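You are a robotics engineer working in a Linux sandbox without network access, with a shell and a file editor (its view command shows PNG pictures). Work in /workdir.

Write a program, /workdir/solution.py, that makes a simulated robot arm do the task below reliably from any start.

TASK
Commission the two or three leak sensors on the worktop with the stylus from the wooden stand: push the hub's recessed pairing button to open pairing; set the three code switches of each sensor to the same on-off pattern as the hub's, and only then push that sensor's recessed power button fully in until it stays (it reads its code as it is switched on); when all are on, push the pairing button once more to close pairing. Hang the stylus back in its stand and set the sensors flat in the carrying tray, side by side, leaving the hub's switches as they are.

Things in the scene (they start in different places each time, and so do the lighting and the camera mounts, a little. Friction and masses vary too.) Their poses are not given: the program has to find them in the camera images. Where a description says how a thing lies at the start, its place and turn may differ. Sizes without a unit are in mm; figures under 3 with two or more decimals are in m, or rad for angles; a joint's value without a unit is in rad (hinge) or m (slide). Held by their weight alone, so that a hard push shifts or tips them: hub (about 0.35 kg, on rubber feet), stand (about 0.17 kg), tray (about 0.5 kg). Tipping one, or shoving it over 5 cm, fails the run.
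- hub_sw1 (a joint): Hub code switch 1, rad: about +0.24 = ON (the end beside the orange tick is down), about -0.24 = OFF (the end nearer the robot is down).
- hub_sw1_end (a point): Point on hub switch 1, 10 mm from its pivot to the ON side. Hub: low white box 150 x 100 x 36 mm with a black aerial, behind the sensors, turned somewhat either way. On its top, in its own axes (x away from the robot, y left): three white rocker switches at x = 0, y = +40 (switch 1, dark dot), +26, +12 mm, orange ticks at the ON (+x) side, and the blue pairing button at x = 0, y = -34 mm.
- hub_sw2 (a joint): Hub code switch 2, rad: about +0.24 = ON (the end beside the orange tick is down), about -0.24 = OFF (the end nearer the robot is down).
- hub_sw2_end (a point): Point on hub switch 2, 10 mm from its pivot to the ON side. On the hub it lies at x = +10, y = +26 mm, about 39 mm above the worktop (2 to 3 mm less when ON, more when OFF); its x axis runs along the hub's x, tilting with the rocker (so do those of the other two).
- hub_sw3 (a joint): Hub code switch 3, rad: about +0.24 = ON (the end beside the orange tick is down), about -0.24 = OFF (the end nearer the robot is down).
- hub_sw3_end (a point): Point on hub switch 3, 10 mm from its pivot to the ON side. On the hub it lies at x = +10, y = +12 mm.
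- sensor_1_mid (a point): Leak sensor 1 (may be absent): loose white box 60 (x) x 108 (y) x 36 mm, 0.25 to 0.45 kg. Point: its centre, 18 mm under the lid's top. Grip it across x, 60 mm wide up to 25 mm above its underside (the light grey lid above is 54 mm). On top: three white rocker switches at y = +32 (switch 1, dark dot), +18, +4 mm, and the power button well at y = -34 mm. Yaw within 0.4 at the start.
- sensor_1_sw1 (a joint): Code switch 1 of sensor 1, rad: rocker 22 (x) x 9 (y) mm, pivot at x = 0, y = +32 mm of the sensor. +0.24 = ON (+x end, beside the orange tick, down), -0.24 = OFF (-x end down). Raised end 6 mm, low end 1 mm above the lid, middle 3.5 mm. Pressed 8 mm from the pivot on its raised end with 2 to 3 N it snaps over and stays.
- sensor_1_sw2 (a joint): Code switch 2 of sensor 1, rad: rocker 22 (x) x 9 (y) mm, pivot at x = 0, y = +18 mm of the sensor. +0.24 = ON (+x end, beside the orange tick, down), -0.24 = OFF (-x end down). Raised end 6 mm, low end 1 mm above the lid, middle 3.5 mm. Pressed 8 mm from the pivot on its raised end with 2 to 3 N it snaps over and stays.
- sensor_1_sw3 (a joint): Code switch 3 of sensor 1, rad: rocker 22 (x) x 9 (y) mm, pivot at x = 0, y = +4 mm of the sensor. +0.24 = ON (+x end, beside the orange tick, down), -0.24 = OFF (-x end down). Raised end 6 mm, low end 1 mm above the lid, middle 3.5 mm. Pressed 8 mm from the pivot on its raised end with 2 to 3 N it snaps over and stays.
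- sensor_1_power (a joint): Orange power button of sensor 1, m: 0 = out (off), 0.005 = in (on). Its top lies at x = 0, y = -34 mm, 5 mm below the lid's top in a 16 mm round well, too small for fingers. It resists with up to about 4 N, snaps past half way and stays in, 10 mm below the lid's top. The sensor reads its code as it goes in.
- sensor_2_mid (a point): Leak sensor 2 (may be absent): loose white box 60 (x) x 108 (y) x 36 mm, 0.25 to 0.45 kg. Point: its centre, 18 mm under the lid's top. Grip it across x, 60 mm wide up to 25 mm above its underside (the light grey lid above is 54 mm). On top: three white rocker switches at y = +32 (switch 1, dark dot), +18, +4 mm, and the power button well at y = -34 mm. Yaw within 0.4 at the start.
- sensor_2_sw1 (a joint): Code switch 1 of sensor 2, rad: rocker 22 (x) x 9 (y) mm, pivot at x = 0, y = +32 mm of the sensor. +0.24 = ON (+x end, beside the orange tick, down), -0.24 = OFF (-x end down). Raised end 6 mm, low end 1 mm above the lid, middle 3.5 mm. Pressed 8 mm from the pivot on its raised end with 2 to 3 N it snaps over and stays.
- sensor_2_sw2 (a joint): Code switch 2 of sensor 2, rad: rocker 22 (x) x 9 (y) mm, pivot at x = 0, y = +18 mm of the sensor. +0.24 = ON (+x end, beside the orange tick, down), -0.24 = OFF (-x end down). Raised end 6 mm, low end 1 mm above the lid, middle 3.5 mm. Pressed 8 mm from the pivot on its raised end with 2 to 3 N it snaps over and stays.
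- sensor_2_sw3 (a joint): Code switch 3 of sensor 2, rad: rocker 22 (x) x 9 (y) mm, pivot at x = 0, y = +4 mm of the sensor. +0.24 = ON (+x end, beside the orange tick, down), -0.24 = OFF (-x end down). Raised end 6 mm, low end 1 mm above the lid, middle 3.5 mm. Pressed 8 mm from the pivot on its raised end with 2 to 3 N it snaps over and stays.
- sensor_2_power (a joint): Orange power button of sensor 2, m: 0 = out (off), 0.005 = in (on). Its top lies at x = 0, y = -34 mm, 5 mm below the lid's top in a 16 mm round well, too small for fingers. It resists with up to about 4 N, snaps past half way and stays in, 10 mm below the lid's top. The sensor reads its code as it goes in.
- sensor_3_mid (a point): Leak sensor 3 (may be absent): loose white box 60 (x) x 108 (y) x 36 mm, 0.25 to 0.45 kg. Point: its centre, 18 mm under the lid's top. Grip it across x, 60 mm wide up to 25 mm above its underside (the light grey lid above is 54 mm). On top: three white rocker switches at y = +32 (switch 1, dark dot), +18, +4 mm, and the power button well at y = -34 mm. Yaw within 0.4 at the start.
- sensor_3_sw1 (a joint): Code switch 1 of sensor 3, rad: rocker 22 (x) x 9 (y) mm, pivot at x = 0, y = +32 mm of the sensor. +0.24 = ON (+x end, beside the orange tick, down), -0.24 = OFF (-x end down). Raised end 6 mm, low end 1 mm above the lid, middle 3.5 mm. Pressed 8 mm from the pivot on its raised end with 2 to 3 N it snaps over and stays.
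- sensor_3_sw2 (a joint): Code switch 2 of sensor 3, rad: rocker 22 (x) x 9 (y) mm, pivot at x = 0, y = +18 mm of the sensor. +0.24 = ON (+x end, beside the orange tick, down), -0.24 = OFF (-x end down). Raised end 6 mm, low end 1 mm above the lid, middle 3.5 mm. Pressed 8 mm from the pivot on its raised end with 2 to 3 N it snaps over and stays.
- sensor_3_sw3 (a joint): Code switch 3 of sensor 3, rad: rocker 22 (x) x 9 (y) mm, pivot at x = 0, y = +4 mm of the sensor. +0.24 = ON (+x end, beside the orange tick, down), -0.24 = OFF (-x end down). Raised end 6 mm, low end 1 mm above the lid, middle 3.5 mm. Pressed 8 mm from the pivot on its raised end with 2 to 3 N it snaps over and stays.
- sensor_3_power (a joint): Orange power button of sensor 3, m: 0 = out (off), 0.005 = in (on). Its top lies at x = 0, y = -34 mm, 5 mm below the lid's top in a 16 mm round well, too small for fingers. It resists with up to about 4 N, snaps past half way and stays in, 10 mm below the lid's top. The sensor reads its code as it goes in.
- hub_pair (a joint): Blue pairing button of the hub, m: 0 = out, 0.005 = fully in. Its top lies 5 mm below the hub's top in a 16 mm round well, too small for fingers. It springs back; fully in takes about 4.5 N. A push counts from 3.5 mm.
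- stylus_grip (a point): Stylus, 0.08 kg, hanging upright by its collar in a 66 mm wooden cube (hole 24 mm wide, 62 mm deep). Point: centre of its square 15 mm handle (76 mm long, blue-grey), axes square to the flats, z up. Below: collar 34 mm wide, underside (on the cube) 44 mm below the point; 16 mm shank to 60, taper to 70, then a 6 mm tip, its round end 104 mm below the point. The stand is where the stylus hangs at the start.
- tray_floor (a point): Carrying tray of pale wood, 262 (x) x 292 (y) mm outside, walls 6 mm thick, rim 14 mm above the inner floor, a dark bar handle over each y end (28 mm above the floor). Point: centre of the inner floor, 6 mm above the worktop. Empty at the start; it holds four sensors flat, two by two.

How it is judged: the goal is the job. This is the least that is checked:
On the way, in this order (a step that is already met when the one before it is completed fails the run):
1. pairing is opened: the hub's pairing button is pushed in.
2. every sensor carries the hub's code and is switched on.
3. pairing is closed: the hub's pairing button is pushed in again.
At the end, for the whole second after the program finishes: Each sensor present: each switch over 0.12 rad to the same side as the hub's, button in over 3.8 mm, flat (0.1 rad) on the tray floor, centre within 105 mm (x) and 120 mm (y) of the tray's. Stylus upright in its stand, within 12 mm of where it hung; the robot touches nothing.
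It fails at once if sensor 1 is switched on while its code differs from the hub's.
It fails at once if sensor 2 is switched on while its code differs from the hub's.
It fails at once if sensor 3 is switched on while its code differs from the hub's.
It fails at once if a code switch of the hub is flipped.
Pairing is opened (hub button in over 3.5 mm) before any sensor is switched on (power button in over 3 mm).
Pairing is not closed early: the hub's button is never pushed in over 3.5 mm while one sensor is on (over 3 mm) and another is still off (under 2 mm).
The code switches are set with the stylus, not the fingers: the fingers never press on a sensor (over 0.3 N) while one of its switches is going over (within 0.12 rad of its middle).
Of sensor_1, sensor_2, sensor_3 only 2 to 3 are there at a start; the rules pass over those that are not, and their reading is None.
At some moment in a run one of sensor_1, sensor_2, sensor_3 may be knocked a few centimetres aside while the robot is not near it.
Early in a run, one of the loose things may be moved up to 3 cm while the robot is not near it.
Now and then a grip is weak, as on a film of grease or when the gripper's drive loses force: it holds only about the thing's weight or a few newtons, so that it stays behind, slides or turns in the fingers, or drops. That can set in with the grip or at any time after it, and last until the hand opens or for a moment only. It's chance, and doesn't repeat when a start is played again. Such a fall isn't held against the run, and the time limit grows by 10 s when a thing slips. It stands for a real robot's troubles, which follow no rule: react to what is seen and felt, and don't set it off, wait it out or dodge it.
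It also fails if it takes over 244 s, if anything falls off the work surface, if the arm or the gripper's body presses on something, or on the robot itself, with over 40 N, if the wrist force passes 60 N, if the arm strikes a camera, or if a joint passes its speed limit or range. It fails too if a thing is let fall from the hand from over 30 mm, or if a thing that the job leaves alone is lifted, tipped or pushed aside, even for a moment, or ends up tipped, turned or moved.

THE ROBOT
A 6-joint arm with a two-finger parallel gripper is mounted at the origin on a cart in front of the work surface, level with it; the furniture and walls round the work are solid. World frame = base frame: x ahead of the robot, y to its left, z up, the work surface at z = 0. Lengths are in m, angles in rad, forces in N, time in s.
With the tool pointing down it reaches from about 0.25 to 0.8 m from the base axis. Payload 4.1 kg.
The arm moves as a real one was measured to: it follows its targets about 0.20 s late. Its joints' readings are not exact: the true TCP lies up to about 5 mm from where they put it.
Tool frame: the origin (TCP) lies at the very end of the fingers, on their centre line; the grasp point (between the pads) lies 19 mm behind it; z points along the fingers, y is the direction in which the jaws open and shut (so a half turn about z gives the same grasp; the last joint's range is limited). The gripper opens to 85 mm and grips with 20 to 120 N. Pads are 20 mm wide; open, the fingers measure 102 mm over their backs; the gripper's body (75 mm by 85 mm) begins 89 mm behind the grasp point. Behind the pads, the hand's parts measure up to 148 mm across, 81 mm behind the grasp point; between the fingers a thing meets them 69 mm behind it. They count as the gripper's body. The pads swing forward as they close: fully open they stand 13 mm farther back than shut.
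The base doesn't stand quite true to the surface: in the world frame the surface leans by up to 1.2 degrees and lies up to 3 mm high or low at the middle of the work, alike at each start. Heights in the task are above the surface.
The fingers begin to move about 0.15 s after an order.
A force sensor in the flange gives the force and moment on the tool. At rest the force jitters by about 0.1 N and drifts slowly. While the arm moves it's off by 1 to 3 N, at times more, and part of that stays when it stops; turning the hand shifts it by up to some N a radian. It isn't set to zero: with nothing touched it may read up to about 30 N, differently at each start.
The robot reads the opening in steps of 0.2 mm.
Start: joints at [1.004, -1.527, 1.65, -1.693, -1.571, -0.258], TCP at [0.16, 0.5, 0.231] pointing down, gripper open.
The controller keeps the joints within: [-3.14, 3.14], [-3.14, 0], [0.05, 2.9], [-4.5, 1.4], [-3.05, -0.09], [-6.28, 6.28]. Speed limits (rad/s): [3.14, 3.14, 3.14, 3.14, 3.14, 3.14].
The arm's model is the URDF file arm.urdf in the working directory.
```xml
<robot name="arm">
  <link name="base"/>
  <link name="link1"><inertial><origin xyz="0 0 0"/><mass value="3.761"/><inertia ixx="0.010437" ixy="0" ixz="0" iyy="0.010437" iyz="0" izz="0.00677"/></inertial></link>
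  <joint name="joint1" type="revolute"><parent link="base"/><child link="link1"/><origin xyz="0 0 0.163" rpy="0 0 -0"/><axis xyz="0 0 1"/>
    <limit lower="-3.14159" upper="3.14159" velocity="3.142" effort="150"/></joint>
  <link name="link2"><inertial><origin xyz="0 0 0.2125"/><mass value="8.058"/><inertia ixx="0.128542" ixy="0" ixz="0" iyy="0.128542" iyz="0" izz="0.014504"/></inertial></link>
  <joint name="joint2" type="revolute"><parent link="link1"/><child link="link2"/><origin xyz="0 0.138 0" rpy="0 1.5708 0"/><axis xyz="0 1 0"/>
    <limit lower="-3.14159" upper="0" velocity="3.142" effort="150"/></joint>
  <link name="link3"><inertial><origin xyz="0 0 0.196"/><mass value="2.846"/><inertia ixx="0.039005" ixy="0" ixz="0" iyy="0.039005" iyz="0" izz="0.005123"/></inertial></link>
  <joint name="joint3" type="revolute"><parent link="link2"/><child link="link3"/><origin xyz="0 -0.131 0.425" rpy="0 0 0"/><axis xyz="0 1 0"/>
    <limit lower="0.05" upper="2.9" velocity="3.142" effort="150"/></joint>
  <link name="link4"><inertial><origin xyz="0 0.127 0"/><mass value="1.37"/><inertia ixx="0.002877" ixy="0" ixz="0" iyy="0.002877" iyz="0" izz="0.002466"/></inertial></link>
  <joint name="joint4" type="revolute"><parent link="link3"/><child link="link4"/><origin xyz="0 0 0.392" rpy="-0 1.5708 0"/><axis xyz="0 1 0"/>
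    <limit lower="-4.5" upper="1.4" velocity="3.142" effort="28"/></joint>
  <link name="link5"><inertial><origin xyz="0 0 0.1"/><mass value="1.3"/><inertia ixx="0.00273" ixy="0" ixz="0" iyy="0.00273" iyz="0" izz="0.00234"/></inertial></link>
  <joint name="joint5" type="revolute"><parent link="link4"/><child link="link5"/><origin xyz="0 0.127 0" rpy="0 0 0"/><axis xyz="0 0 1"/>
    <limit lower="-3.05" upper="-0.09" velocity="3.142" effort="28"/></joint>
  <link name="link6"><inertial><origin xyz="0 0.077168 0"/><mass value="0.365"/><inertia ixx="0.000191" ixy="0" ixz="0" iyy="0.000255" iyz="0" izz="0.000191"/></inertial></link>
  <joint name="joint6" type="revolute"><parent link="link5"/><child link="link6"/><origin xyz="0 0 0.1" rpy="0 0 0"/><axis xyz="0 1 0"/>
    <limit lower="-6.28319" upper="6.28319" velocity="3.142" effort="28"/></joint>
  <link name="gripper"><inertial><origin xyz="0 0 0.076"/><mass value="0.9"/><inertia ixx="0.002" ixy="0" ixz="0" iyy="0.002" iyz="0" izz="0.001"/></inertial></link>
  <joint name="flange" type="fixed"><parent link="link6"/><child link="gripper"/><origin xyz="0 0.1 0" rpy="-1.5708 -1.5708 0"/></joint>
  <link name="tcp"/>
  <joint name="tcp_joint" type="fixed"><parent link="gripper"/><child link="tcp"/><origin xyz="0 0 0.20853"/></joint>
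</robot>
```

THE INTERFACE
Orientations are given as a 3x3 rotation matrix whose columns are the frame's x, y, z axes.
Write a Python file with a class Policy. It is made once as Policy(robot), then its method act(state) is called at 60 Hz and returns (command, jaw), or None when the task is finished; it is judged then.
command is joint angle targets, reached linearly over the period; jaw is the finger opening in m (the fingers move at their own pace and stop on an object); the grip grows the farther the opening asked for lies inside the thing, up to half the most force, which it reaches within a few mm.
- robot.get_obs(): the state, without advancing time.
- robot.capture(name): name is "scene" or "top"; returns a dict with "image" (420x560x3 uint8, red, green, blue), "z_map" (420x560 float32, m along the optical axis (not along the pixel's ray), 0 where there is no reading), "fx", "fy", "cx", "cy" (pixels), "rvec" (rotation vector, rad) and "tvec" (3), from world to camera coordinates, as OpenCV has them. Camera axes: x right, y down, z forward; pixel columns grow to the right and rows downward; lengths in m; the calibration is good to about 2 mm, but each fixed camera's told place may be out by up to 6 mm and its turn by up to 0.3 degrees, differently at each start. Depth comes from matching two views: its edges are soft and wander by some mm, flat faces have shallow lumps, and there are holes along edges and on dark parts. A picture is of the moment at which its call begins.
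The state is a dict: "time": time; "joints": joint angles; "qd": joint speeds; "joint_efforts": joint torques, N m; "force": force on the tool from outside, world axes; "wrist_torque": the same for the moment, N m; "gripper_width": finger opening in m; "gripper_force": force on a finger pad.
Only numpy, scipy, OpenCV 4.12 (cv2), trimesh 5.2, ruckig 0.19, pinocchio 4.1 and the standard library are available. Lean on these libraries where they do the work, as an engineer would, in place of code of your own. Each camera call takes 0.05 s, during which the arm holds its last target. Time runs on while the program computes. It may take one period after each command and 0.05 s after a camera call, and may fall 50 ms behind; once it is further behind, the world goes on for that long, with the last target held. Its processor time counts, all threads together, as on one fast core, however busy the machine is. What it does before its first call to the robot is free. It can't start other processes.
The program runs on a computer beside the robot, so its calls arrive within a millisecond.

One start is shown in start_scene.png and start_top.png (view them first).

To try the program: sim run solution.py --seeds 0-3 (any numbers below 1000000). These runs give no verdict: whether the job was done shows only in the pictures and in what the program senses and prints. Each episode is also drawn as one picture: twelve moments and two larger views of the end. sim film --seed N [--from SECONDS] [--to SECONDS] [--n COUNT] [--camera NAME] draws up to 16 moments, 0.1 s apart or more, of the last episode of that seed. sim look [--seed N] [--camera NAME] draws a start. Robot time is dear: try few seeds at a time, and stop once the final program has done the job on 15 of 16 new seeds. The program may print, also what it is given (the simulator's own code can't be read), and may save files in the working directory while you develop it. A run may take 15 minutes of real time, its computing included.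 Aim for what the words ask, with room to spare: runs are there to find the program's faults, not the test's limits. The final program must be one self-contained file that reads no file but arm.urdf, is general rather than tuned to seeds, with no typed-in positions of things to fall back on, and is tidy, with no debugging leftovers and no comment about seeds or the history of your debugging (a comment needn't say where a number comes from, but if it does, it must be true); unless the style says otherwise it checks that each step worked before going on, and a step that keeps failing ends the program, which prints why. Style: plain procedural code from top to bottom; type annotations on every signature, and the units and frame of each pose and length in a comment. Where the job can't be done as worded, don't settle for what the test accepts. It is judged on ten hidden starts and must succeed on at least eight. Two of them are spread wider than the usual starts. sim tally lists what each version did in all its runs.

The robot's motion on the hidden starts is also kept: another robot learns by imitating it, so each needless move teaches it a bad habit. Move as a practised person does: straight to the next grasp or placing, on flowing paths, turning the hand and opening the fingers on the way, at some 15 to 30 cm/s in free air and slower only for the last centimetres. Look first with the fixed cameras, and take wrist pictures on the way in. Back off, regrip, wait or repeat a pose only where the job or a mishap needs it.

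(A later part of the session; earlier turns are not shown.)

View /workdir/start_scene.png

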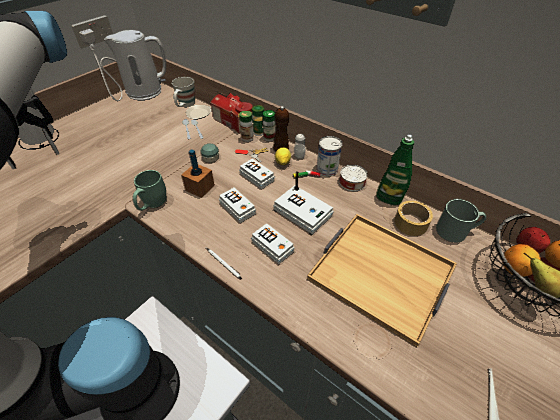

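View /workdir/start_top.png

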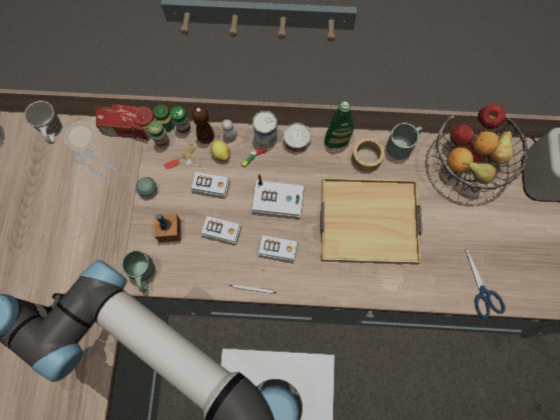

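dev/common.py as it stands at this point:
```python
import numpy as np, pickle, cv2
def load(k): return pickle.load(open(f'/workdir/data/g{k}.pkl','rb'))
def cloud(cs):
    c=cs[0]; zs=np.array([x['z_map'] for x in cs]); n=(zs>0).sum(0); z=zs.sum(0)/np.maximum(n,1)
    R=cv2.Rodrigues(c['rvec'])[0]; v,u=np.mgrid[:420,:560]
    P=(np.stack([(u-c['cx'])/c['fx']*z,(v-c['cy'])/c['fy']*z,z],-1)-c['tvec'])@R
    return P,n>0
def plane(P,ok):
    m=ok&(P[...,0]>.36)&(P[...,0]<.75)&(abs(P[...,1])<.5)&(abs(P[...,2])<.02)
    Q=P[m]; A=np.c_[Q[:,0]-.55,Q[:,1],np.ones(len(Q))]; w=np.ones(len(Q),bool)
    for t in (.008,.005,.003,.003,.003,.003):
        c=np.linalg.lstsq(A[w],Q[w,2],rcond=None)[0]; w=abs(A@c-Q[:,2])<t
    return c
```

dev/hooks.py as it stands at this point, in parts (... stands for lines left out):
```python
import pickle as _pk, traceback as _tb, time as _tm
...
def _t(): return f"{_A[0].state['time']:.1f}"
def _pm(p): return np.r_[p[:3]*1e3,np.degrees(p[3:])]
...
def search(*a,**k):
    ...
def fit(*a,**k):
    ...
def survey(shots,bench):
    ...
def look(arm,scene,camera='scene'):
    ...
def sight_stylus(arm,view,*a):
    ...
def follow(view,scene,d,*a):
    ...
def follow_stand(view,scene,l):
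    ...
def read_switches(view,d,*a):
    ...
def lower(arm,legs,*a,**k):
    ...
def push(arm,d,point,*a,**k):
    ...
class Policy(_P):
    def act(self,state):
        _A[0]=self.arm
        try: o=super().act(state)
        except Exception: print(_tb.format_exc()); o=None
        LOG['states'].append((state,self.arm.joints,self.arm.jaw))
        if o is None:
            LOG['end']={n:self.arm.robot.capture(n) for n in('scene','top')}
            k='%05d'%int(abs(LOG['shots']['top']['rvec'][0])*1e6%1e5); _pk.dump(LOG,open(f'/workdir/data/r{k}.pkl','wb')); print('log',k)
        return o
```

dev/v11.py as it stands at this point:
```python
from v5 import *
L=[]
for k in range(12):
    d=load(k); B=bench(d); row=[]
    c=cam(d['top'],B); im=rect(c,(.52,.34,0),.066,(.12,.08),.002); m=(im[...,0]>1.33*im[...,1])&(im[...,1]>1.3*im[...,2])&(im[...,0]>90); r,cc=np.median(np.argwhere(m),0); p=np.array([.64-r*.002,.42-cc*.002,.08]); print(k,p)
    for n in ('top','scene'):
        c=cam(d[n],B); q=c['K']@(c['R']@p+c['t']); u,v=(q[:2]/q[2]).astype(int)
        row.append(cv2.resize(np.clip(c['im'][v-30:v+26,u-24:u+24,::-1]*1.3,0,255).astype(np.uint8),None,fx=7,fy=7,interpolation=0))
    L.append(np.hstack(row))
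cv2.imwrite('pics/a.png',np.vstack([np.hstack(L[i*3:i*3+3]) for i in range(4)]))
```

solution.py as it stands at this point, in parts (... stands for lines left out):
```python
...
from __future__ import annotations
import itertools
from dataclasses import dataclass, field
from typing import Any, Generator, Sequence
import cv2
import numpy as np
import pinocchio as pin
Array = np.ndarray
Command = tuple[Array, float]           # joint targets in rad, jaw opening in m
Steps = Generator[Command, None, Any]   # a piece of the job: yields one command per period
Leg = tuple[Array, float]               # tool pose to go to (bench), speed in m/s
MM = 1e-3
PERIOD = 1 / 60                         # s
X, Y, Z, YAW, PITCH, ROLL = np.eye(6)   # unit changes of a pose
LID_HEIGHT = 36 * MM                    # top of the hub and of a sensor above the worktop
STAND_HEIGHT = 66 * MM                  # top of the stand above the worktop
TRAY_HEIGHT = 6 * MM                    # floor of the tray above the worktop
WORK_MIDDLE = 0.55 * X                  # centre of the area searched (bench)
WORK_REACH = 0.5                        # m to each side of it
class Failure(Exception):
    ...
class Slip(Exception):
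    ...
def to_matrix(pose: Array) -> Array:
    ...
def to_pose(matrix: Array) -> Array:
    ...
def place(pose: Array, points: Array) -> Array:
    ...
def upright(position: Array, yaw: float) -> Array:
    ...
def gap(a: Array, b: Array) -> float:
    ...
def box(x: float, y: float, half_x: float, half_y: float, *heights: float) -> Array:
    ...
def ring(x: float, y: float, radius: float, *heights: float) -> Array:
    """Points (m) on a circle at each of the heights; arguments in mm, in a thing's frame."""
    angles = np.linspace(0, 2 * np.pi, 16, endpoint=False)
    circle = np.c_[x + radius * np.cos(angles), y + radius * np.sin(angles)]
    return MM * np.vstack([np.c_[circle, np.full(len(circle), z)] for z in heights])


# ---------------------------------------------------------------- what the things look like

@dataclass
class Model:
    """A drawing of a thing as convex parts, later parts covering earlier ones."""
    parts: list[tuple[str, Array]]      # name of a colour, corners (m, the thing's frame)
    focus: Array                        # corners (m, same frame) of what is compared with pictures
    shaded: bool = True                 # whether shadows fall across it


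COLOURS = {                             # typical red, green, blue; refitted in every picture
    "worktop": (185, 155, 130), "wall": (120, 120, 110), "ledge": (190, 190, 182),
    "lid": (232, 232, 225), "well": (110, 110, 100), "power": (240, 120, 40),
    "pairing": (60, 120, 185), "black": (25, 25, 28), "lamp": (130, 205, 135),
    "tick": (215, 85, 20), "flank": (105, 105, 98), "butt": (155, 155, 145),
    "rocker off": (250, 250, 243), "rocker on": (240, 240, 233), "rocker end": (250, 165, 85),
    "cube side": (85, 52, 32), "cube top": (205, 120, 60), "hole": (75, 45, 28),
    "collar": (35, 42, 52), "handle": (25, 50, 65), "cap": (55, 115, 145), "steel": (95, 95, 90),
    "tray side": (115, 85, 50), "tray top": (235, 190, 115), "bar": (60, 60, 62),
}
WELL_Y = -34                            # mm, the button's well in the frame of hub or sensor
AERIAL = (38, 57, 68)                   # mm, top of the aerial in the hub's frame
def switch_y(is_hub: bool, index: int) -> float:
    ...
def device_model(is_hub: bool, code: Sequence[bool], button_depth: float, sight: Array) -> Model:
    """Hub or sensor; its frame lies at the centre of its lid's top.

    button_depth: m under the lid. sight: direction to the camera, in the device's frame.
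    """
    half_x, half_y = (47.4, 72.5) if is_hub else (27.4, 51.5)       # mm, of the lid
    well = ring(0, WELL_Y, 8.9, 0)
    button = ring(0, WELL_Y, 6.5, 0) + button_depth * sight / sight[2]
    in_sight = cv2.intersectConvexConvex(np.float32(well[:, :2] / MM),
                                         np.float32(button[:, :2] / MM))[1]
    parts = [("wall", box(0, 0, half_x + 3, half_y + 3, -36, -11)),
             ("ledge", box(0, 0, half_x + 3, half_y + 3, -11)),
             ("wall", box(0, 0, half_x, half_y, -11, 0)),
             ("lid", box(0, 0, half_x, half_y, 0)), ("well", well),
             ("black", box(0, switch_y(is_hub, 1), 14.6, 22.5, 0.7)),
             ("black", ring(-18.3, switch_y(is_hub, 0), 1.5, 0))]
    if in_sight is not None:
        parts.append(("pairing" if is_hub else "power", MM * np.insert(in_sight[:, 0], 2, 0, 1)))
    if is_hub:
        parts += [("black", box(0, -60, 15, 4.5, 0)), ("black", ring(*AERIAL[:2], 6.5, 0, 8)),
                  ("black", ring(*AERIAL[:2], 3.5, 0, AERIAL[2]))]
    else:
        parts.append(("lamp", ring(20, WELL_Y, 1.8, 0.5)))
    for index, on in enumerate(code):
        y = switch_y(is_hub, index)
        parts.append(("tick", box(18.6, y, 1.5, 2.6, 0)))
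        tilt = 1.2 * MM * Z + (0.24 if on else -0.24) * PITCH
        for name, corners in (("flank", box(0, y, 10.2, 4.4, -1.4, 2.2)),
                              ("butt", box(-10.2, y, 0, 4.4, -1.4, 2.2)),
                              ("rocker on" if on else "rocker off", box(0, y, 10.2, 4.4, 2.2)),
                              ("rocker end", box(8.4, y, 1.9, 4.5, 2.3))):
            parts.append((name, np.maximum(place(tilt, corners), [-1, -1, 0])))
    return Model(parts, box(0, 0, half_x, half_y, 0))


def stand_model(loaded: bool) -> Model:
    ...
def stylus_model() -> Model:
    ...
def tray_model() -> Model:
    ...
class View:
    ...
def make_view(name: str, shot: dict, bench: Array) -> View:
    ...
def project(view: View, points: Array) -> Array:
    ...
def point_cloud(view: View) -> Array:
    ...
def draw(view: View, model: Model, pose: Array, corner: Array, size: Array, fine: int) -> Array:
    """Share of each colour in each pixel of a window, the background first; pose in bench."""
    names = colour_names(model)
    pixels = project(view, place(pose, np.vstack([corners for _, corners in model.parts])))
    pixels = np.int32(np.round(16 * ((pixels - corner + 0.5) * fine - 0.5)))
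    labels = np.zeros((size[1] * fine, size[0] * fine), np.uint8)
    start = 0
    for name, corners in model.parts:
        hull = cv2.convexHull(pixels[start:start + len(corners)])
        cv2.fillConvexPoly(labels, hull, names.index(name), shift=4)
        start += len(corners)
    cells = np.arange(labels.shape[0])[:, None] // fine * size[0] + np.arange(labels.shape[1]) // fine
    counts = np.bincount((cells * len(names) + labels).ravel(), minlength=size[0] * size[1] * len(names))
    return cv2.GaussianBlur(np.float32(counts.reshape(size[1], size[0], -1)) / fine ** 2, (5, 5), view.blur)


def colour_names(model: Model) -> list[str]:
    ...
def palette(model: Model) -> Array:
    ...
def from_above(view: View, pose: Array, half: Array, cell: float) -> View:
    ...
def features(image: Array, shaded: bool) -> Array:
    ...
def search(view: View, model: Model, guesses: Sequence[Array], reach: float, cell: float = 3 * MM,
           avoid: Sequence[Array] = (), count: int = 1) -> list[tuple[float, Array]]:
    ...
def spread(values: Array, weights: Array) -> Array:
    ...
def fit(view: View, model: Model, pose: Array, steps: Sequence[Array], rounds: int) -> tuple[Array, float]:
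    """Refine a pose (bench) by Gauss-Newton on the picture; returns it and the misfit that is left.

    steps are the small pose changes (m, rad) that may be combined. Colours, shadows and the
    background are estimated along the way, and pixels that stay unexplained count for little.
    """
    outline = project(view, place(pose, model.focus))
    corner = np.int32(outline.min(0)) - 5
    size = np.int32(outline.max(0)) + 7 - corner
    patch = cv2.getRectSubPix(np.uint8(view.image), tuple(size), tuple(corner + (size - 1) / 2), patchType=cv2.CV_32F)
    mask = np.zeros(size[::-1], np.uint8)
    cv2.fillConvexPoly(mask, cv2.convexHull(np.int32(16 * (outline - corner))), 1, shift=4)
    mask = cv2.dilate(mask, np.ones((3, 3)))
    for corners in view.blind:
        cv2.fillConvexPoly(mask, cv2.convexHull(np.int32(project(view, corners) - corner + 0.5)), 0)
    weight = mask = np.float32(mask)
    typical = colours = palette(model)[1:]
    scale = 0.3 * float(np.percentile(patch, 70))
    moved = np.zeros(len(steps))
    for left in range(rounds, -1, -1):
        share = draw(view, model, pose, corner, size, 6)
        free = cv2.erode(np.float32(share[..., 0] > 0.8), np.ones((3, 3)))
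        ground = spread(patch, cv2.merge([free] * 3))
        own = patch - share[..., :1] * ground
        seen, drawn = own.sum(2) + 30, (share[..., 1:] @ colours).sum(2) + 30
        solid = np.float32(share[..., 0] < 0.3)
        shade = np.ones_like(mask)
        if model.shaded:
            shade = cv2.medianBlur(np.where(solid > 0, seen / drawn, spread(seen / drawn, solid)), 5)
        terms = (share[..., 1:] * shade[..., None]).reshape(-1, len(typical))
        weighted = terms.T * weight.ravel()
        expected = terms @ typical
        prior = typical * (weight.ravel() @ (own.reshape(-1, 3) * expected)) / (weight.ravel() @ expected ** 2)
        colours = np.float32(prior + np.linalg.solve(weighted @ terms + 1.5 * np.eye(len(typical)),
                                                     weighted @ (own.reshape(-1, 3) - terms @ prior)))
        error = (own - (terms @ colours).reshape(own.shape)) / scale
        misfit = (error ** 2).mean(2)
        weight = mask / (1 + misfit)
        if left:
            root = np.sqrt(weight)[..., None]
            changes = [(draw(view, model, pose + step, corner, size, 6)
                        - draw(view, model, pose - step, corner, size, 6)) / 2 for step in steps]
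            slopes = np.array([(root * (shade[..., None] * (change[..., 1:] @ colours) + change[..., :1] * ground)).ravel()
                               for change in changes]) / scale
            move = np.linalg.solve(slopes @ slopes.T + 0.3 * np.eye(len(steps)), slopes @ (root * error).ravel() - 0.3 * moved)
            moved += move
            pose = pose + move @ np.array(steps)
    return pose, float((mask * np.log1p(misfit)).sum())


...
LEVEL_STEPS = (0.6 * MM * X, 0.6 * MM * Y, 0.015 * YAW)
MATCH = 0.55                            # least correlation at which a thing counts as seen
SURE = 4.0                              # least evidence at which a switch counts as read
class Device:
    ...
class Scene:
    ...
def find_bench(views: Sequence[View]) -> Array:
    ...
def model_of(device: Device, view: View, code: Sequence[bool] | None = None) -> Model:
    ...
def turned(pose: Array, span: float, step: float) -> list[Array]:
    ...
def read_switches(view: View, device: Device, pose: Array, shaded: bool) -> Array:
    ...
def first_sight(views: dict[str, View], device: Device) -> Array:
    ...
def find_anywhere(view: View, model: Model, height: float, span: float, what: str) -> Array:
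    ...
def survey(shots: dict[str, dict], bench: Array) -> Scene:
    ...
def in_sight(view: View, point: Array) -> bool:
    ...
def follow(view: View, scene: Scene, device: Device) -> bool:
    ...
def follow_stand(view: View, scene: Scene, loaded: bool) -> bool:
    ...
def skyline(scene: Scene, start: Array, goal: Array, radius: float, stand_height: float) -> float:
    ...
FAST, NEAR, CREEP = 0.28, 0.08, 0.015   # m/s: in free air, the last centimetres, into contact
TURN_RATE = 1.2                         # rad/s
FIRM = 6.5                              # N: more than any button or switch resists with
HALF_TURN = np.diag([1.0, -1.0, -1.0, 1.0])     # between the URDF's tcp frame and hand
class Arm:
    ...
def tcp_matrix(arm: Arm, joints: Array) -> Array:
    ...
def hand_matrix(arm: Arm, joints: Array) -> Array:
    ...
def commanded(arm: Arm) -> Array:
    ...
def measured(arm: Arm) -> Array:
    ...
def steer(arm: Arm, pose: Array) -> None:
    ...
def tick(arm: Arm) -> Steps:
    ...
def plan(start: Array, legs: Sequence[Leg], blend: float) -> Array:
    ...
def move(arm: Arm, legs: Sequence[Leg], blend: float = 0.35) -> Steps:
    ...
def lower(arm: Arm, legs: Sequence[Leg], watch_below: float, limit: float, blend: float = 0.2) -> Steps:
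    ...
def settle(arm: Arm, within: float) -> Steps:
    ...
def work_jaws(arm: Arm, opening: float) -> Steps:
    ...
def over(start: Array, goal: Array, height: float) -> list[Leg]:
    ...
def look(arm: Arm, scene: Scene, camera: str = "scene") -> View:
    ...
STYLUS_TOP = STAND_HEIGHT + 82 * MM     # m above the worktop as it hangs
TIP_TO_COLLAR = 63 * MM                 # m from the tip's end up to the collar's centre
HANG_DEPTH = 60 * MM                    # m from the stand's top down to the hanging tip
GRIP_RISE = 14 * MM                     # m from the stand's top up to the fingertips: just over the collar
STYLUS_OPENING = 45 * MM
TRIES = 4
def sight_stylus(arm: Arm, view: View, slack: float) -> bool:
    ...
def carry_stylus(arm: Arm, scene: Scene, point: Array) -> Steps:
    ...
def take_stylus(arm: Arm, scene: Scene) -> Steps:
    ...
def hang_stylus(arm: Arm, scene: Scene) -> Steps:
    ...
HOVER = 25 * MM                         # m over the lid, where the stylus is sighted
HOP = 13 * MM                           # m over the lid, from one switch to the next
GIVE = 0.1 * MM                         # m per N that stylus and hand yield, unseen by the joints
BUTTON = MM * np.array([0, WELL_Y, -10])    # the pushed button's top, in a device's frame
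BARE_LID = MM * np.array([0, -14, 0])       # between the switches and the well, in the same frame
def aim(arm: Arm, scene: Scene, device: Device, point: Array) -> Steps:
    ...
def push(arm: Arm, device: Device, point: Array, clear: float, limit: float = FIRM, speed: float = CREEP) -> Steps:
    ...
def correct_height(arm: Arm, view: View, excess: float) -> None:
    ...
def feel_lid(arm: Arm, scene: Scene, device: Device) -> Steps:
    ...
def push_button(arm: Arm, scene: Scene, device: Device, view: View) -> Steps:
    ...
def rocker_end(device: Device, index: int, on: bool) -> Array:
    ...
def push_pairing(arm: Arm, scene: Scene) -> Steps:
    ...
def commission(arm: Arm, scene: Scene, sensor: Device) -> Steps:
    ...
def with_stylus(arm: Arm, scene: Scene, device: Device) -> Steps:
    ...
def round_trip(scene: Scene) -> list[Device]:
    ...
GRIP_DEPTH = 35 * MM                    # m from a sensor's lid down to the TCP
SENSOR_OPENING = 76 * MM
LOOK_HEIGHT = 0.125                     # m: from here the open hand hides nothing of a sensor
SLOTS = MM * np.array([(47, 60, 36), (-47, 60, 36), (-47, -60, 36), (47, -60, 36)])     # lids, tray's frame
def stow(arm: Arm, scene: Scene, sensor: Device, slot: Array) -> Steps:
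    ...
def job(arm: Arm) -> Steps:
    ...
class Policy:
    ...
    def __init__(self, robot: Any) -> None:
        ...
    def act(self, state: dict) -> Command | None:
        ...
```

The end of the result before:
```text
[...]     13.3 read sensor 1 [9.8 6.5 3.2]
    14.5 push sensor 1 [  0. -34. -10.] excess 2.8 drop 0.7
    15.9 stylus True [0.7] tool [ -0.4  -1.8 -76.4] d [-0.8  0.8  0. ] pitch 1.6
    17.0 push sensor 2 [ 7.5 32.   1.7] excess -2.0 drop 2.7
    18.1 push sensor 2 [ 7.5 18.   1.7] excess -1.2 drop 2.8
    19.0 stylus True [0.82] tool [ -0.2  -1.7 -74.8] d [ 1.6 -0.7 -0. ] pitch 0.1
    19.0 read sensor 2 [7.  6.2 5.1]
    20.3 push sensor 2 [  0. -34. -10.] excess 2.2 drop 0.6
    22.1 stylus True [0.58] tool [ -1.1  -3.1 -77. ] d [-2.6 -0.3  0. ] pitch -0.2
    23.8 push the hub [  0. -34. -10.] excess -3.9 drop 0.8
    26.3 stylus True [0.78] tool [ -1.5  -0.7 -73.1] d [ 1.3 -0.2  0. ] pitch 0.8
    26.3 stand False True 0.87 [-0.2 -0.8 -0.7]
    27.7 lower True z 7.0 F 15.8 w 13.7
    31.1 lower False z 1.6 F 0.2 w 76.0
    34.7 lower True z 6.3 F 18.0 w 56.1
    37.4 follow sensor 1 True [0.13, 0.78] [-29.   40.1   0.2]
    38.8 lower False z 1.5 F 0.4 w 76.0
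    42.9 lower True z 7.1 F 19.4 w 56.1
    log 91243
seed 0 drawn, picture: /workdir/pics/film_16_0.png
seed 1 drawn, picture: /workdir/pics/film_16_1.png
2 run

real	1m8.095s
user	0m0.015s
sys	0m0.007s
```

```bash
cd /workdir; cat > dev/show.py <<'E'
import sys,pickle; sys.path.insert(0,'.')
from solution import *
def V(l): return View(np.float32(l['image']),l['depth'],l['matrix'],l['eye'],l['blur'])
def outline(im,v,parts,pose,c,S,col):
    for _,p in parts: cv2.polylines(im,[cv2.convexHull(np.int32((project(v,place(pose,p))-c+.5)*S))],True,col,1)
if __name__=='__main__':
  L=[]; S=7
  for k in sys.argv[1:]:
    G=pickle.load(open(f'data/r{k}.pkl','rb'))
    for l in G['looks']:
        if l['cam']!='scene': continue
        v=V(l); p=(l['hand']@l['tool'])[:3,3]; held=abs(l['tool'][2,3])>.01
        c=np.int32(project(v,p if held else p-[0,0,.08]))-[24,30]; im=cv2.resize(cv2.getRectSubPix(l['image'],(48,48),tuple(c+23.5))[...,::-1],None,fx=S,fy=S,interpolation=0)
        for call in l['calls']:
            if call[0]=='stylus': outline(im,v,stylus_model().parts[:3],call[1],c,S,(0,255,0) if call[2] else (0,0,255))
            if call[0]=='stand': outline(im,v,stand_model(call[1]).parts[1:3],call[2],c,S,(255,255,0))
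            if call[0]=='dev':
                hub='hub' in call[1]; outline(im,v,[(0,box(0,0,*((47,72) if hub else (27,51)),0)),(0,ring(0,-34,8,0)),(0,box(0,switch_y(hub,1),15,23,0))],call[2],c,S,(255,0,255))
        cv2.putText(im,f"{k} {l['t']:.1f}",(3,14),0,.5,(0,255,255)); L.append(im)
  L+=[L[0]*0]*(-len(L)%6); cv2.imwrite('pics/a.png',np.vstack([np.hstack(L[i:i+6]) for i in range(0,len(L),6)]))
E
python dev/show.py 24219 91243; python - <<'E'
import pickle,numpy as np
np.set_printoptions(precision=1,suppress=True,linewidth=250)
G=pickle.load(open('data/r91243.pkl','rb'))
for t,tr in G['traces']: print(round(t,1)); print(tr[::2,0]*1e3); print(tr[::2,1])
E
```

View /workdir/pics/a.png

View /workdir/pics/film_16_1.png

```text
8.7
[39.5 38.5 37.5 36.7 36.  35.3 34.7 34.1 33.6 33.  32.5 32.  31.5 31.  30.5 30.  29.5 29.  28.5 28.1 27.6 27.1 26.6 26.1 25.7 25.2 24.7 24.2]
[ 0.5  0.1 -0.4 -0.2  0.  -0.   0.2 -0.1 -0.1  0.2 -0.  -0.1 -0.3 -0.4 -0.3  0.4  1.3  1.8  1.9  1.8  2.   2.5  2.8  2.9  3.   3.7  3.8  5.1]
11.5
[45.6 44.6 43.7 42.8 42.1 41.4 40.9 40.4 40.  39.6 39.1 38.5 37.9 37.5]
[ 0.   0.5 -0.3 -0.7 -0.1  0.7  1.5  2.4  3.4  3.9  2.1  1.2  3.   7.8]
12.5
[45.3 44.8 44.2 43.7 43.  42.4 41.9 41.3 40.9 40.4 40.  39.6 39.2 38.8 38.2 37.6]
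[-0.2 -0.3 -0.1 -0.5 -0.2 -0.2  0.2  0.4  1.1  1.9  2.8  3.6  4.3  2.7  2.3  4. ]
14.5
[39.5 38.3 37.4 36.6 35.9 35.3 34.7 34.1 33.5 33.  32.5 32.  31.4 30.9 30.4 30.  29.5 29.1 28.7 28.3]
[-0.2 -0.   0.   0.   0.3  0.2  0.6  0.5  0.3  1.   0.7  0.8  0.5  0.4  0.8  1.9  3.3  4.   5.3  6.2]
17.0
[45.7 44.6 43.6 42.8 42.1 41.5 40.8 40.2 39.7 39.2 38.6 38.1 37.7 37.3 36.8 36.4 35.8 35.3 34.9]
[ 0.  -0.6 -0.3 -0.2 -0.2 -0.1 -0.   0.2  0.2  0.3  0.8  1.5  2.   3.2  4.1  2.6  2.2  1.9  8.4]
18.1
[44.9 44.4 43.8 43.3 42.7 42.2 41.7 41.1 40.7 40.2 39.6 39.2 38.7 38.3 37.8 37.5 36.9 36.3 35.9]
[0.1 0.5 0.4 0.5 0.6 0.5 1.  0.8 0.5 1.1 2.  2.3 2.9 3.7 4.7 3.1 2.2 2.3 6.8]
20.3
[39.4 38.4 37.5 36.7 35.9 35.3 34.7 34.1 33.6 33.  32.5 32.  31.4 30.9 30.4 30.  29.4 29.  28.6 28.1 27.7]
[-0.2  0.2  0.1  0.1  0.2  0.1  0.3  0.1 -0.1  0.   0.3  0.1  0.2 -0.1  0.   0.1  0.8  2.2  3.7  5.1  6.3]
23.8
[39.5 38.4 37.5 36.7 36.  35.3 34.7 34.1 33.6 33.1 32.5 32.  31.5 31.  30.5 29.9 29.5 29.  28.4 27.9 27.5 27.  26.5 26.  25.6 25.1 24.6 24.1 23.6 23.1 22.7 22.2 21.7 21.3]
[-0.2 -0.3 -0.4  0.1 -0.1  0.  -0.1  0.1  0.2  0.1  0.2 -0.2 -0.1 -0.4 -0.3 -0.1 -0.1  0.  -0.2  0.1  0.2  1.1  1.3  1.6  2.   1.9  2.2  2.5  3.   3.   3.6  3.4  3.7  8.6]
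27.7
[72.7 70.  67.3 64.6 62.  59.3 56.6 54.  51.3 48.6 45.9 43.3 40.6 37.9 35.3 32.6 29.9 27.3 24.7 22.2 20.  18.  16.3 14.8 13.5 12.4 11.2 10.2  9.2  8.3  7.4]
[ 0.2  0.2  0.3  0.2  0.4  0.3  0.6  0.7  0.4  0.7  0.7  0.3  0.7  0.2  0.1  0.5  0.4 -0.   0.6  0.2  0.2  0.2 -0.9 -0.1  0.4  0.   0.1  0.5 -0.2  0.7  0.1]
31.1
[46.  41.7 37.7 34.2 30.8 27.7 24.7 21.8 18.9 16.1 13.4 10.9  8.7  6.9  5.4  4.2  3.3  2.7  2.2  1.8  1.6]
[-0.8 -0.2 -0.3 -0.2 -0.2 -0.1  0.4  0.6  0.4 -0.  -0.  -0.4  0.7 -0.1  0.1  0.1 -0.4 -0.3  0.1 -0.   0.2]
34.7
[41.8 38.1 34.6 31.4 28.4 25.6 22.9 20.5 18.4 16.6 15.  13.5 12.3 11.1 10.1  9.1  8.1  7.2  6.3]
[-0.7 -1.  -0.5  0.1 -0.3 -0.2 -0.3 -0.  -1.1 -0.6 -0.4 -0.1 -0.   0.4  0.1  0.9  0.   0.1 18. ]
38.8
[44.6 40.6 36.9 33.3 30.1 27.  24.1 21.2 18.4 15.6 13.  10.5  8.3  6.6  5.1  3.9  3.1  2.5  2.1  1.8  1.5]
[-0.3 -1.  -1.  -0.6 -0.3  0.2  0.8  0.3  0.1  0.1  0.1 -0.2 -1.1 -0.9 -0.6 -0.3 -0.1  0.4  0.2  0.2  0.4]
42.9
[41.5 37.6 34.1 30.8 27.8 24.9 22.4 20.1 18.1 16.3 14.8 13.3 12.1 10.9  9.9  8.9  8.   7.1]
[-0.6 -0.4 -0.5 -0.9 -0.6 -0.4 -0.2 -0.4 -0.4 -0.3 -0.8 -0.1 -0.8 -0.8 -0.7 -1.1 -0.7 19.4]
```

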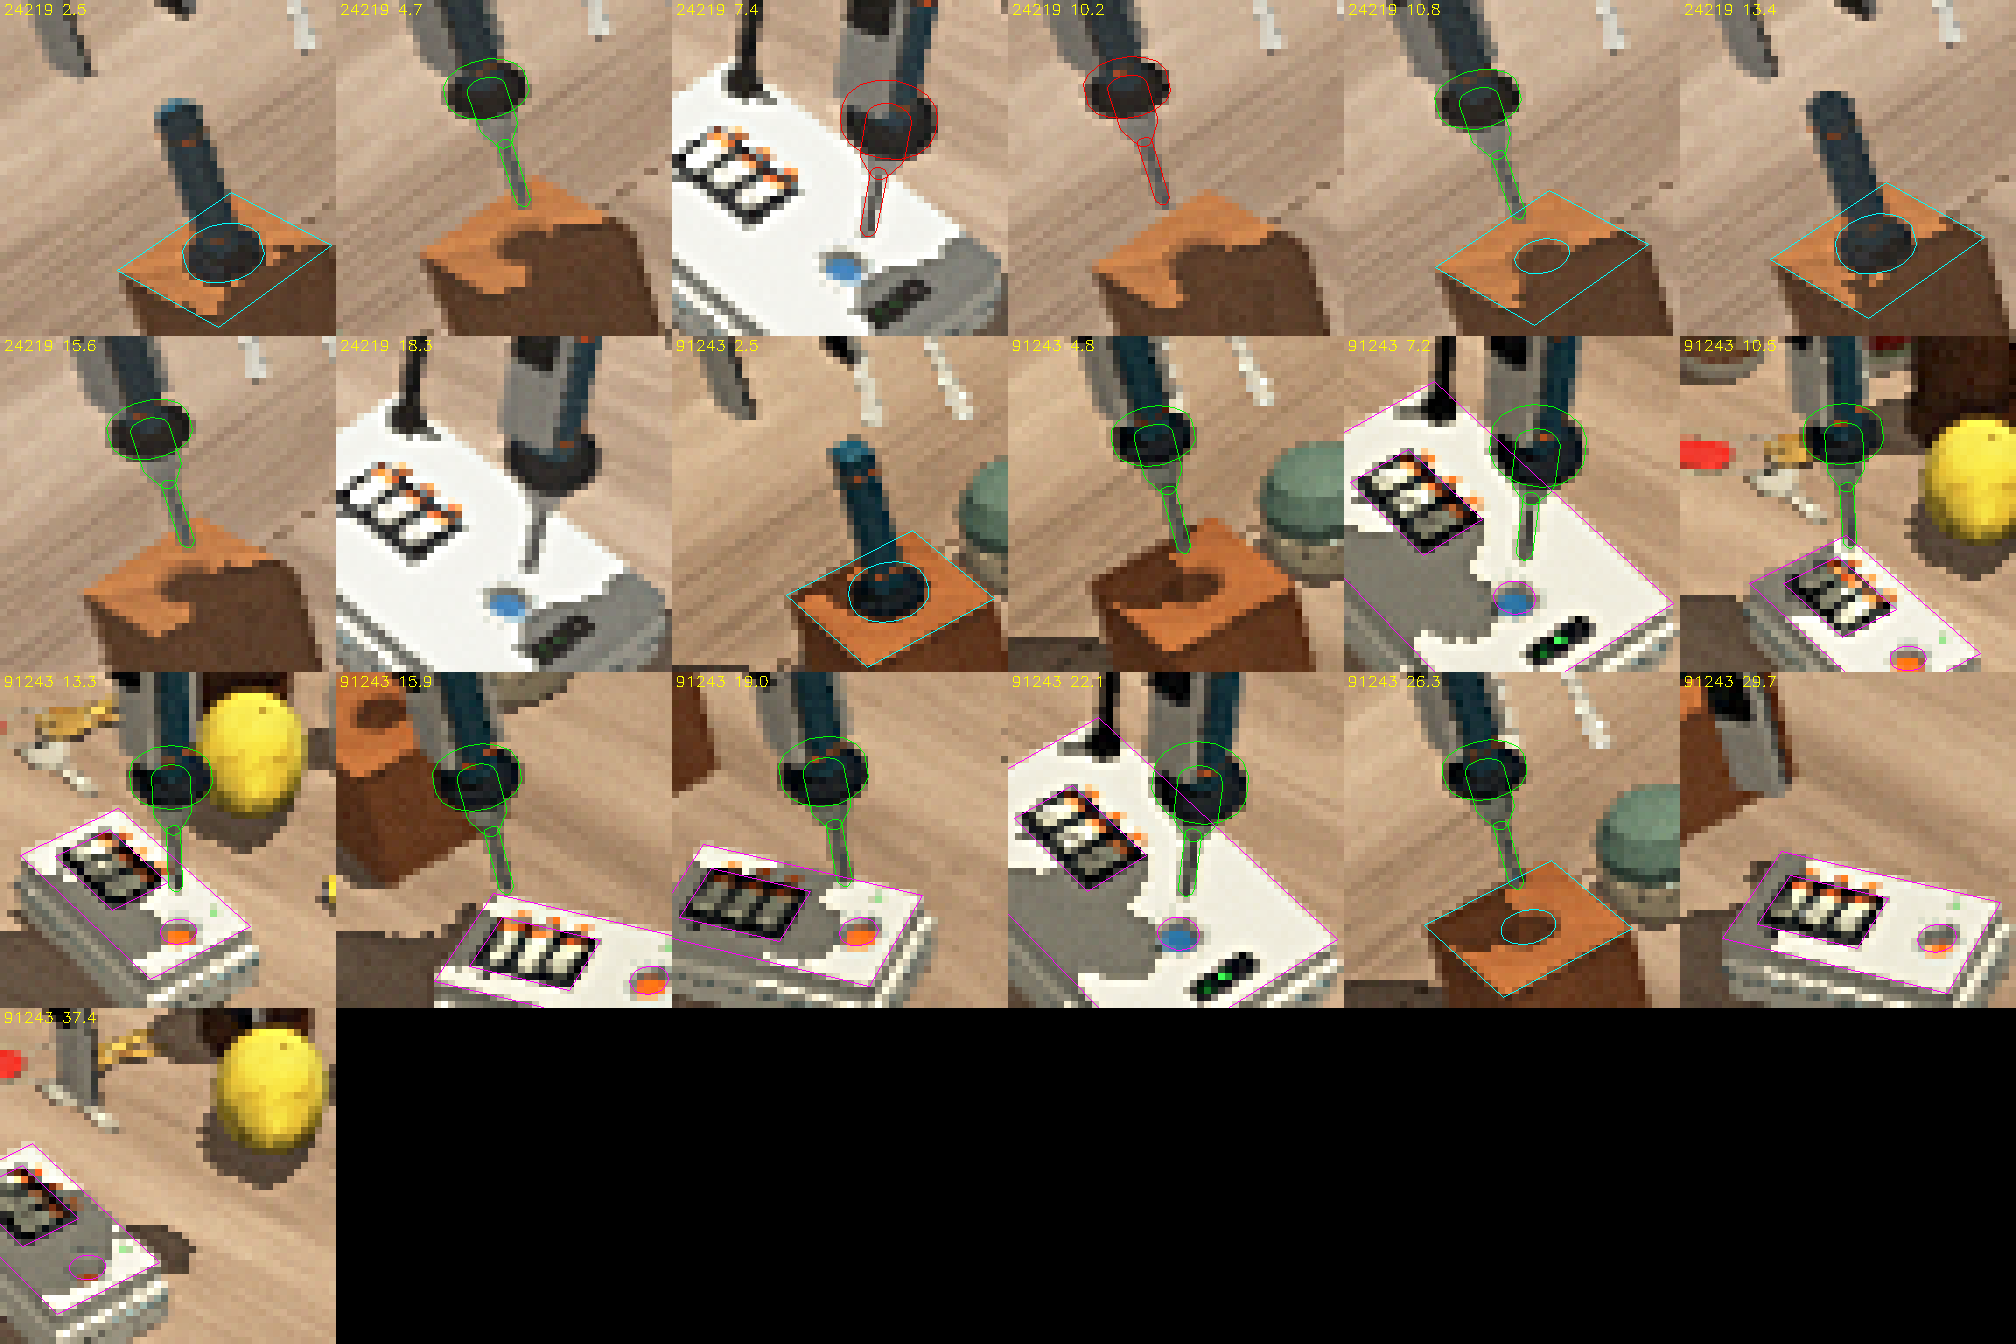

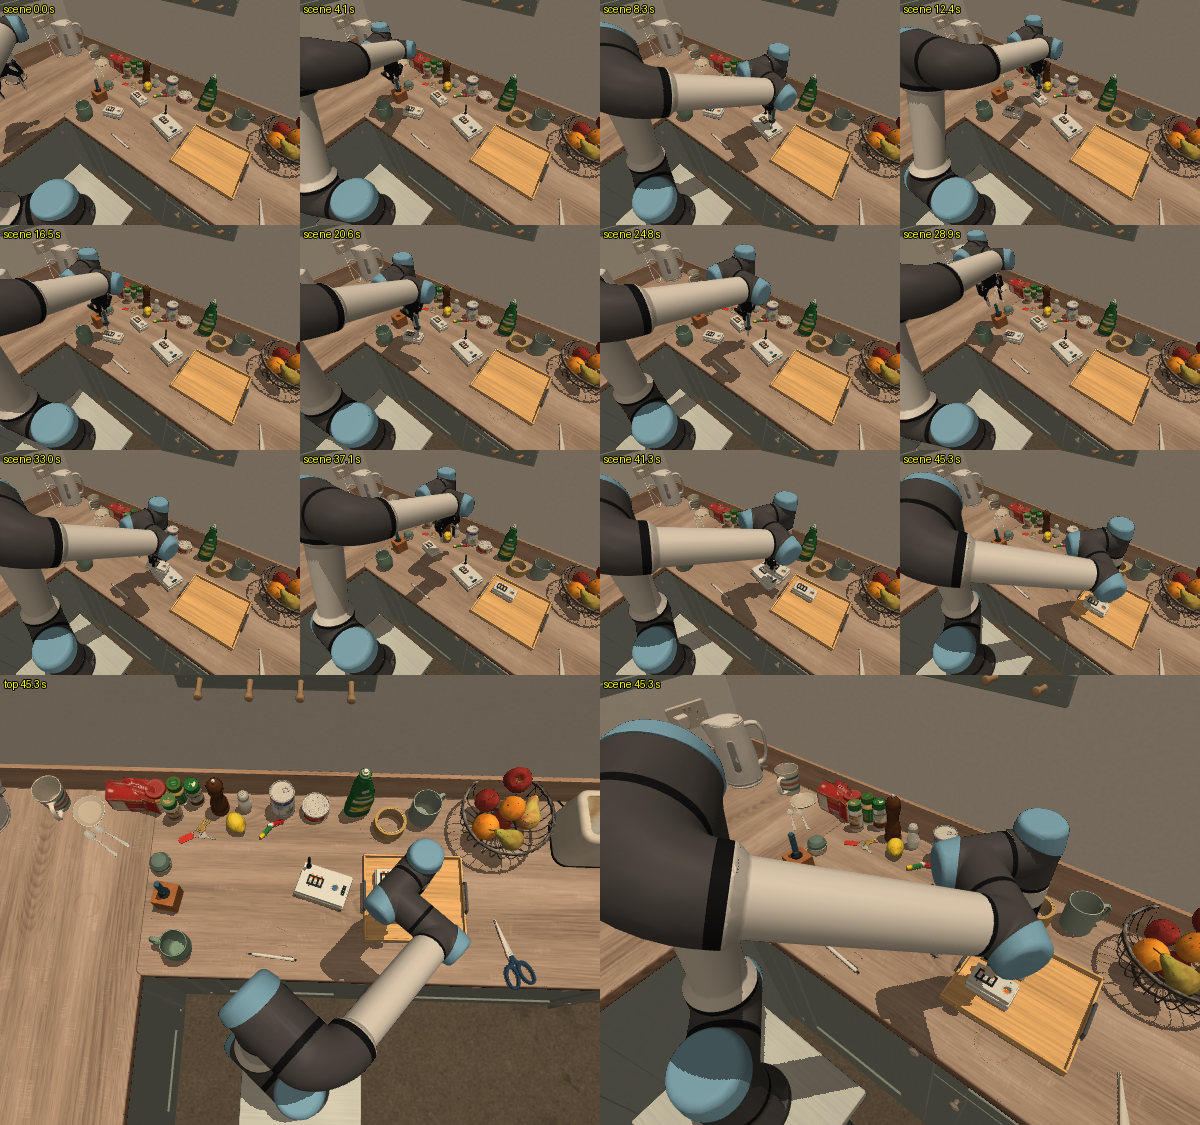

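```bash
cd /workdir; cat > dev/t9.py <<'E'
import sys,pickle,glob; sys.path.insert(0,'.')
import solution as S
from solution import *
from show import V
cv2.setNumThreads(1); np.set_printoptions(precision=2,suppress=True,linewidth=200)
looks=[l for f in sorted(glob.glob('data/r*.pkl')) for l in pickle.load(open(f,'rb'))['looks'] if abs(l['tool'][2,3])>.01 and l['cam']=='scene']
def f1(image,shaded): return np.ascontiguousarray(cv2.log(image+15)[...,1])
def f2(image,shaded): return np.ascontiguousarray(cv2.log(image+15)[...,0])
def f3(image,shaded): return np.ascontiguousarray(cv2.log(np.minimum(image,140)+15)[...,0])
def f4(image,shaded): return np.ascontiguousarray(image[...,0])
def f5(image,shaded):
    l=cv2.log(image+15); return cv2.merge([.4*(l[...,0]+l[...,1]-2*l[...,2]),np.ascontiguousarray(l[...,0])])
def mod(w):
    m=stylus_model()
    if w: m.parts=m.parts[:3]+[('steel',box(0,0,10,14,8,60)),('handle',box(0,0,11,7,3,79))]
    return m
for f in (f1,f2,f3,f4,f5):
  S.features=f
  for w in (0,1):
    sc=[];far=[]
    for l in looks:
        v=V(l); e=to_pose(l['hand']@l['tool']@to_matrix(TIP_TO_COLLAR*Z))
        s,p=search(v,mod(w),[e],.018,.002)[0]; sc.append(s); far.append(search(v,mod(w),[e+a*PITCH for a in np.arange(-.6,.61,.15)],.1,avoid=[p])[0][0])
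    print(f.__name__,w,np.array(sc),'far',np.round(np.max(far),2),np.round(np.max(np.array(far)-sc),2))
E
OMP_NUM_THREADS=1 python dev/t9.py
```

```text
f1 0 [0.93 0.87 0.94 0.93 0.93 0.86 0.85 0.72 0.84 0.66 0.7  0.9  0.72 0.87] far 0.8 0.05
f1 1 [0.93 0.85 0.93 0.92 0.92 0.85 0.84 0.69 0.82 0.64 0.67 0.87 0.7  0.86] far 0.81 0.07
f2 0 [0.94 0.86 0.94 0.94 0.93 0.85 0.87 0.73 0.86 0.74 0.85 0.9  0.74 0.87] far 0.78 -0.05
f2 1 [0.94 0.84 0.93 0.93 0.93 0.84 0.85 0.7  0.84 0.71 0.82 0.87 0.71 0.86] far 0.77 -0.02
f3 0 [0.93 0.78 0.94 0.93 0.92 0.78 0.88 0.69 0.86 0.76 0.86 0.87 0.69 0.87] far 0.77 -0.03
f3 1 [0.92 0.74 0.92 0.92 0.92 0.74 0.85 0.64 0.83 0.72 0.82 0.83 0.65 0.86] far 0.76 0.03
f4 0 [0.94 0.87 0.93 0.93 0.93 0.87 0.83 0.75 0.84 0.67 0.79 0.91 0.75 0.85] far 0.76 -0.06
f4 1 [0.94 0.87 0.93 0.92 0.93 0.86 0.83 0.74 0.83 0.66 0.78 0.9  0.74 0.85] far 0.77 -0.05
f5 0 [0.91 0.82 0.92 0.91 0.91 0.81 0.85 0.71 0.82 0.71 0.83 0.89 0.72 0.86] far 0.71 -0.05
f5 1 [0.91 0.8  0.91 0.9  0.9  0.79 0.84 0.69 0.8  0.68 0.8  0.86 0.69 0.85] far 0.72 -0.02
```

```bash
cd /workdir; cat > dev/t10.py <<'E'
import sys,pickle,glob,types; sys.path.insert(0,'.')
import numpy as np,cv2
from common import load
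cv2.setNumThreads(1); np.set_printoptions(precision=2,suppress=True,linewidth=200)
src=open('solution.py').read()
def variant(*reps):
    s=src.replace("    return pose, float((mask * np.log1p(misfit)).sum())","    DBG.update(err=error*mask[...,None],w=weight)\n    return pose, float((mask * np.log1p(misfit)).sum())")+"\nDBG={}\n"
    for a,b in reps:
        assert a in s,a; s=s.replace(a,b)
    m=types.ModuleType('m'); sys.modules['m']=m; exec(s,m.__dict__); return m
S=variant()
import os
if not os.path.exists('data/lab.pkl'):
  inst=[]
  for k in range(12):
    d=load(k); shots={n:d[n][0] for n in('scene','top')}
    B=S.find_bench([S.make_view(n,s,np.eye(4)) for n,s in shots.items()]); sc=S.survey(shots,B)
    for n in shots:
        v=S.make_view(n,shots[n],sc.benches[n])
        for x in [sc.hub,*sc.sensors]: inst.append(dict(k=k,n=n,shot=shots[n],B=sc.benches[n],hub=x.is_hub,code=x.code>0,pose=S.fit(v,S.model_of(x,v),x.pose,S.LEVEL_STEPS,5)[0]))
  pickle.dump(inst,open('data/lab.pkl','wb'))
inst=pickle.load(open('data/lab.pkl','rb'))
def ev(name,S,cams=('scene',),shaded=True,r=0):
  for n in cams:
    o=[]
    for i in inst:
        if i['n']!=n: continue
        v=S.make_view(n,i['shot'],i['B']); d=S.Device('',i['hub'],i['pose'],i['code']*2.-1)
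        def run(c,p,r):
            m=S.model_of(d,v,c); m.shaded=shaded; return S.fit(v,m,p,S.LEVEL_STEPS,r)
        p=run(i['code'],i['pose'],2)[0]; e=run(i['code'],p,r)[1]; e0=S.DBG['err']
        for j in range(3):
            q=i['code'].copy(); q[j]^=True; e1=run(q,p,r)[1]; d1=S.DBG['err']
            o.append((i['code'][j],e1-e,((d1**2).sum()-(e0**2).sum())/((d1-e0)**2).sum(),e))
    o=np.array(o); print(name,n,'misfit %.1f'%o[:,3].mean(),'ev',np.array([o[o[:,0]==b,1].mean() for b in (0,1)]),np.sort(o[:,1])[:4],'z %.2f'%(o[:,1].mean()/o[:,1].std()),'proj',np.sort(o[:,2])[:4],'z %.2f'%(o[:,2].mean()/o[:,2].std()))
DRAW="    return cv2.GaussianBlur(np.float32(counts.reshape(size[1], size[0], -1)) / fine ** 2, (5, 5), view.blur)"
def sharp(b,a,s): return (DRAW,f"    c = cv2.GaussianBlur(np.float32(counts.reshape(size[1], size[0], -1)) / fine ** 2, (5, 5), {b})\n    return c+{a}*(c-cv2.GaussianBlur(c,(7,7),{s}))")
CLIP=("error = (own - (terms @ colours).reshape(own.shape)) / scale","error = (patch - np.clip((terms @ colours).reshape(own.shape)+share[..., :1] * ground,0,255)) / scale")
if __name__=='__main__':
  ev('base',S); ev('unshaded',S,('scene','top'),False)
  ev('clip',variant(CLIP))
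  for p in ((.4,.3,1),(.45,.5,1),(.5,.6,1),(.5,.4,1.4),(.45,.3,1.4)): ev(str(p),variant(CLIP,sharp(*p)))
  for sc in (.15,.6): ev(f'scale{sc}',variant(CLIP,("scale = 0.3 *",f"scale = {sc} *")))
  for rd in (.3,6,30): ev(f'ridge{rd}',variant(CLIP,("1.5 * np.eye",f"{rd} * np.eye")))
  ev('onerocker',variant(CLIP,('"rocker on" if on else "rocker off"','"rocker on"')))
E
OMP_NUM_THREADS=1 python dev/t10.py
```

```text
base scene misfit 64.4 ev [12.43 11.25] [1.98 3.64 4.29 4.84] z 3.32 proj [0.38 0.39 0.4  0.45] z 4.04
unshaded scene misfit 67.3 ev [13.25 12.36] [2.25 4.62 6.79 7.26] z 3.77 proj [0.37 0.46 0.47 0.48] z 4.47
unshaded top misfit 21.8 ev [1.99 2.26] [-1.12 -0.47  0.16  0.31] z 1.95 proj [-0.57 -0.25  0.08  0.12] z 2.81
clip scene misfit 64.3 ev [12.42 11.3 ] [1.91 3.56 4.29 4.84] z 3.31 proj [0.38 0.39 0.4  0.46] z 4.03
(0.4, 0.3, 1) scene misfit 61.3 ev [12.83 11.69] [2.19 4.92 5.67 6.36] z 3.64 proj [0.37 0.44 0.46 0.48] z 4.64
(0.45, 0.5, 1) scene misfit 60.0 ev [12.78 11.62] [2.13 4.58 5.59 6.48] z 3.62 proj [0.4  0.41 0.42 0.45] z 4.51
(0.5, 0.6, 1) scene misfit 59.7 ev [12.65 11.37] [2.15 4.54 4.87 5.55] z 3.46 proj [0.3  0.41 0.43 0.45] z 4.23
(0.5, 0.4, 1.4) scene misfit 61.8 ev [12.32 11.05] [2.2  3.75 4.15 5.4 ] z 3.32 proj [0.3  0.33 0.45 0.45] z 3.90
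(0.45, 0.3, 1.4) scene misfit 60.2 ev [12.65 11.33] [2.27 4.54 4.94 6.35] z 3.45 proj [0.3  0.4  0.45 0.46] z 4.23
scale0.15 scene misfit 184.4 ev [23.38 22.03] [4.12 6.68 8.84 9.78] z 3.46 proj [0.39 0.41 0.41 0.45] z 4.08
scale0.6 scene misfit 18.9 ev [5.   4.33] [0.77 1.48 1.6  1.9 ] z 3.08 proj [0.39 0.39 0.42 0.46] z 4.05
ridge0.3 scene misfit 62.5 ev [12.33 11.62] [1.67 4.11 4.26 5.28] z 3.41 proj [0.38 0.39 0.43 0.43] z 4.15
ridge6 scene misfit 67.1 ev [12.67 10.8 ] [2.59 3.72 4.02 4.98] z 3.29 proj [0.34 0.41 0.43 0.44] z 3.96
ridge30 scene misfit 73.4 ev [12.2  10.47] [2.93 2.94 4.61 5.13] z 3.35 proj [0.29 0.44 0.48 0.51] z 3.95
onerocker scene misfit 64.6 ev [12.55 11.21] [1.89 3.38 3.93 3.97] z 3.22 proj [0.29 0.36 0.37 0.4 ] z 3.85
```

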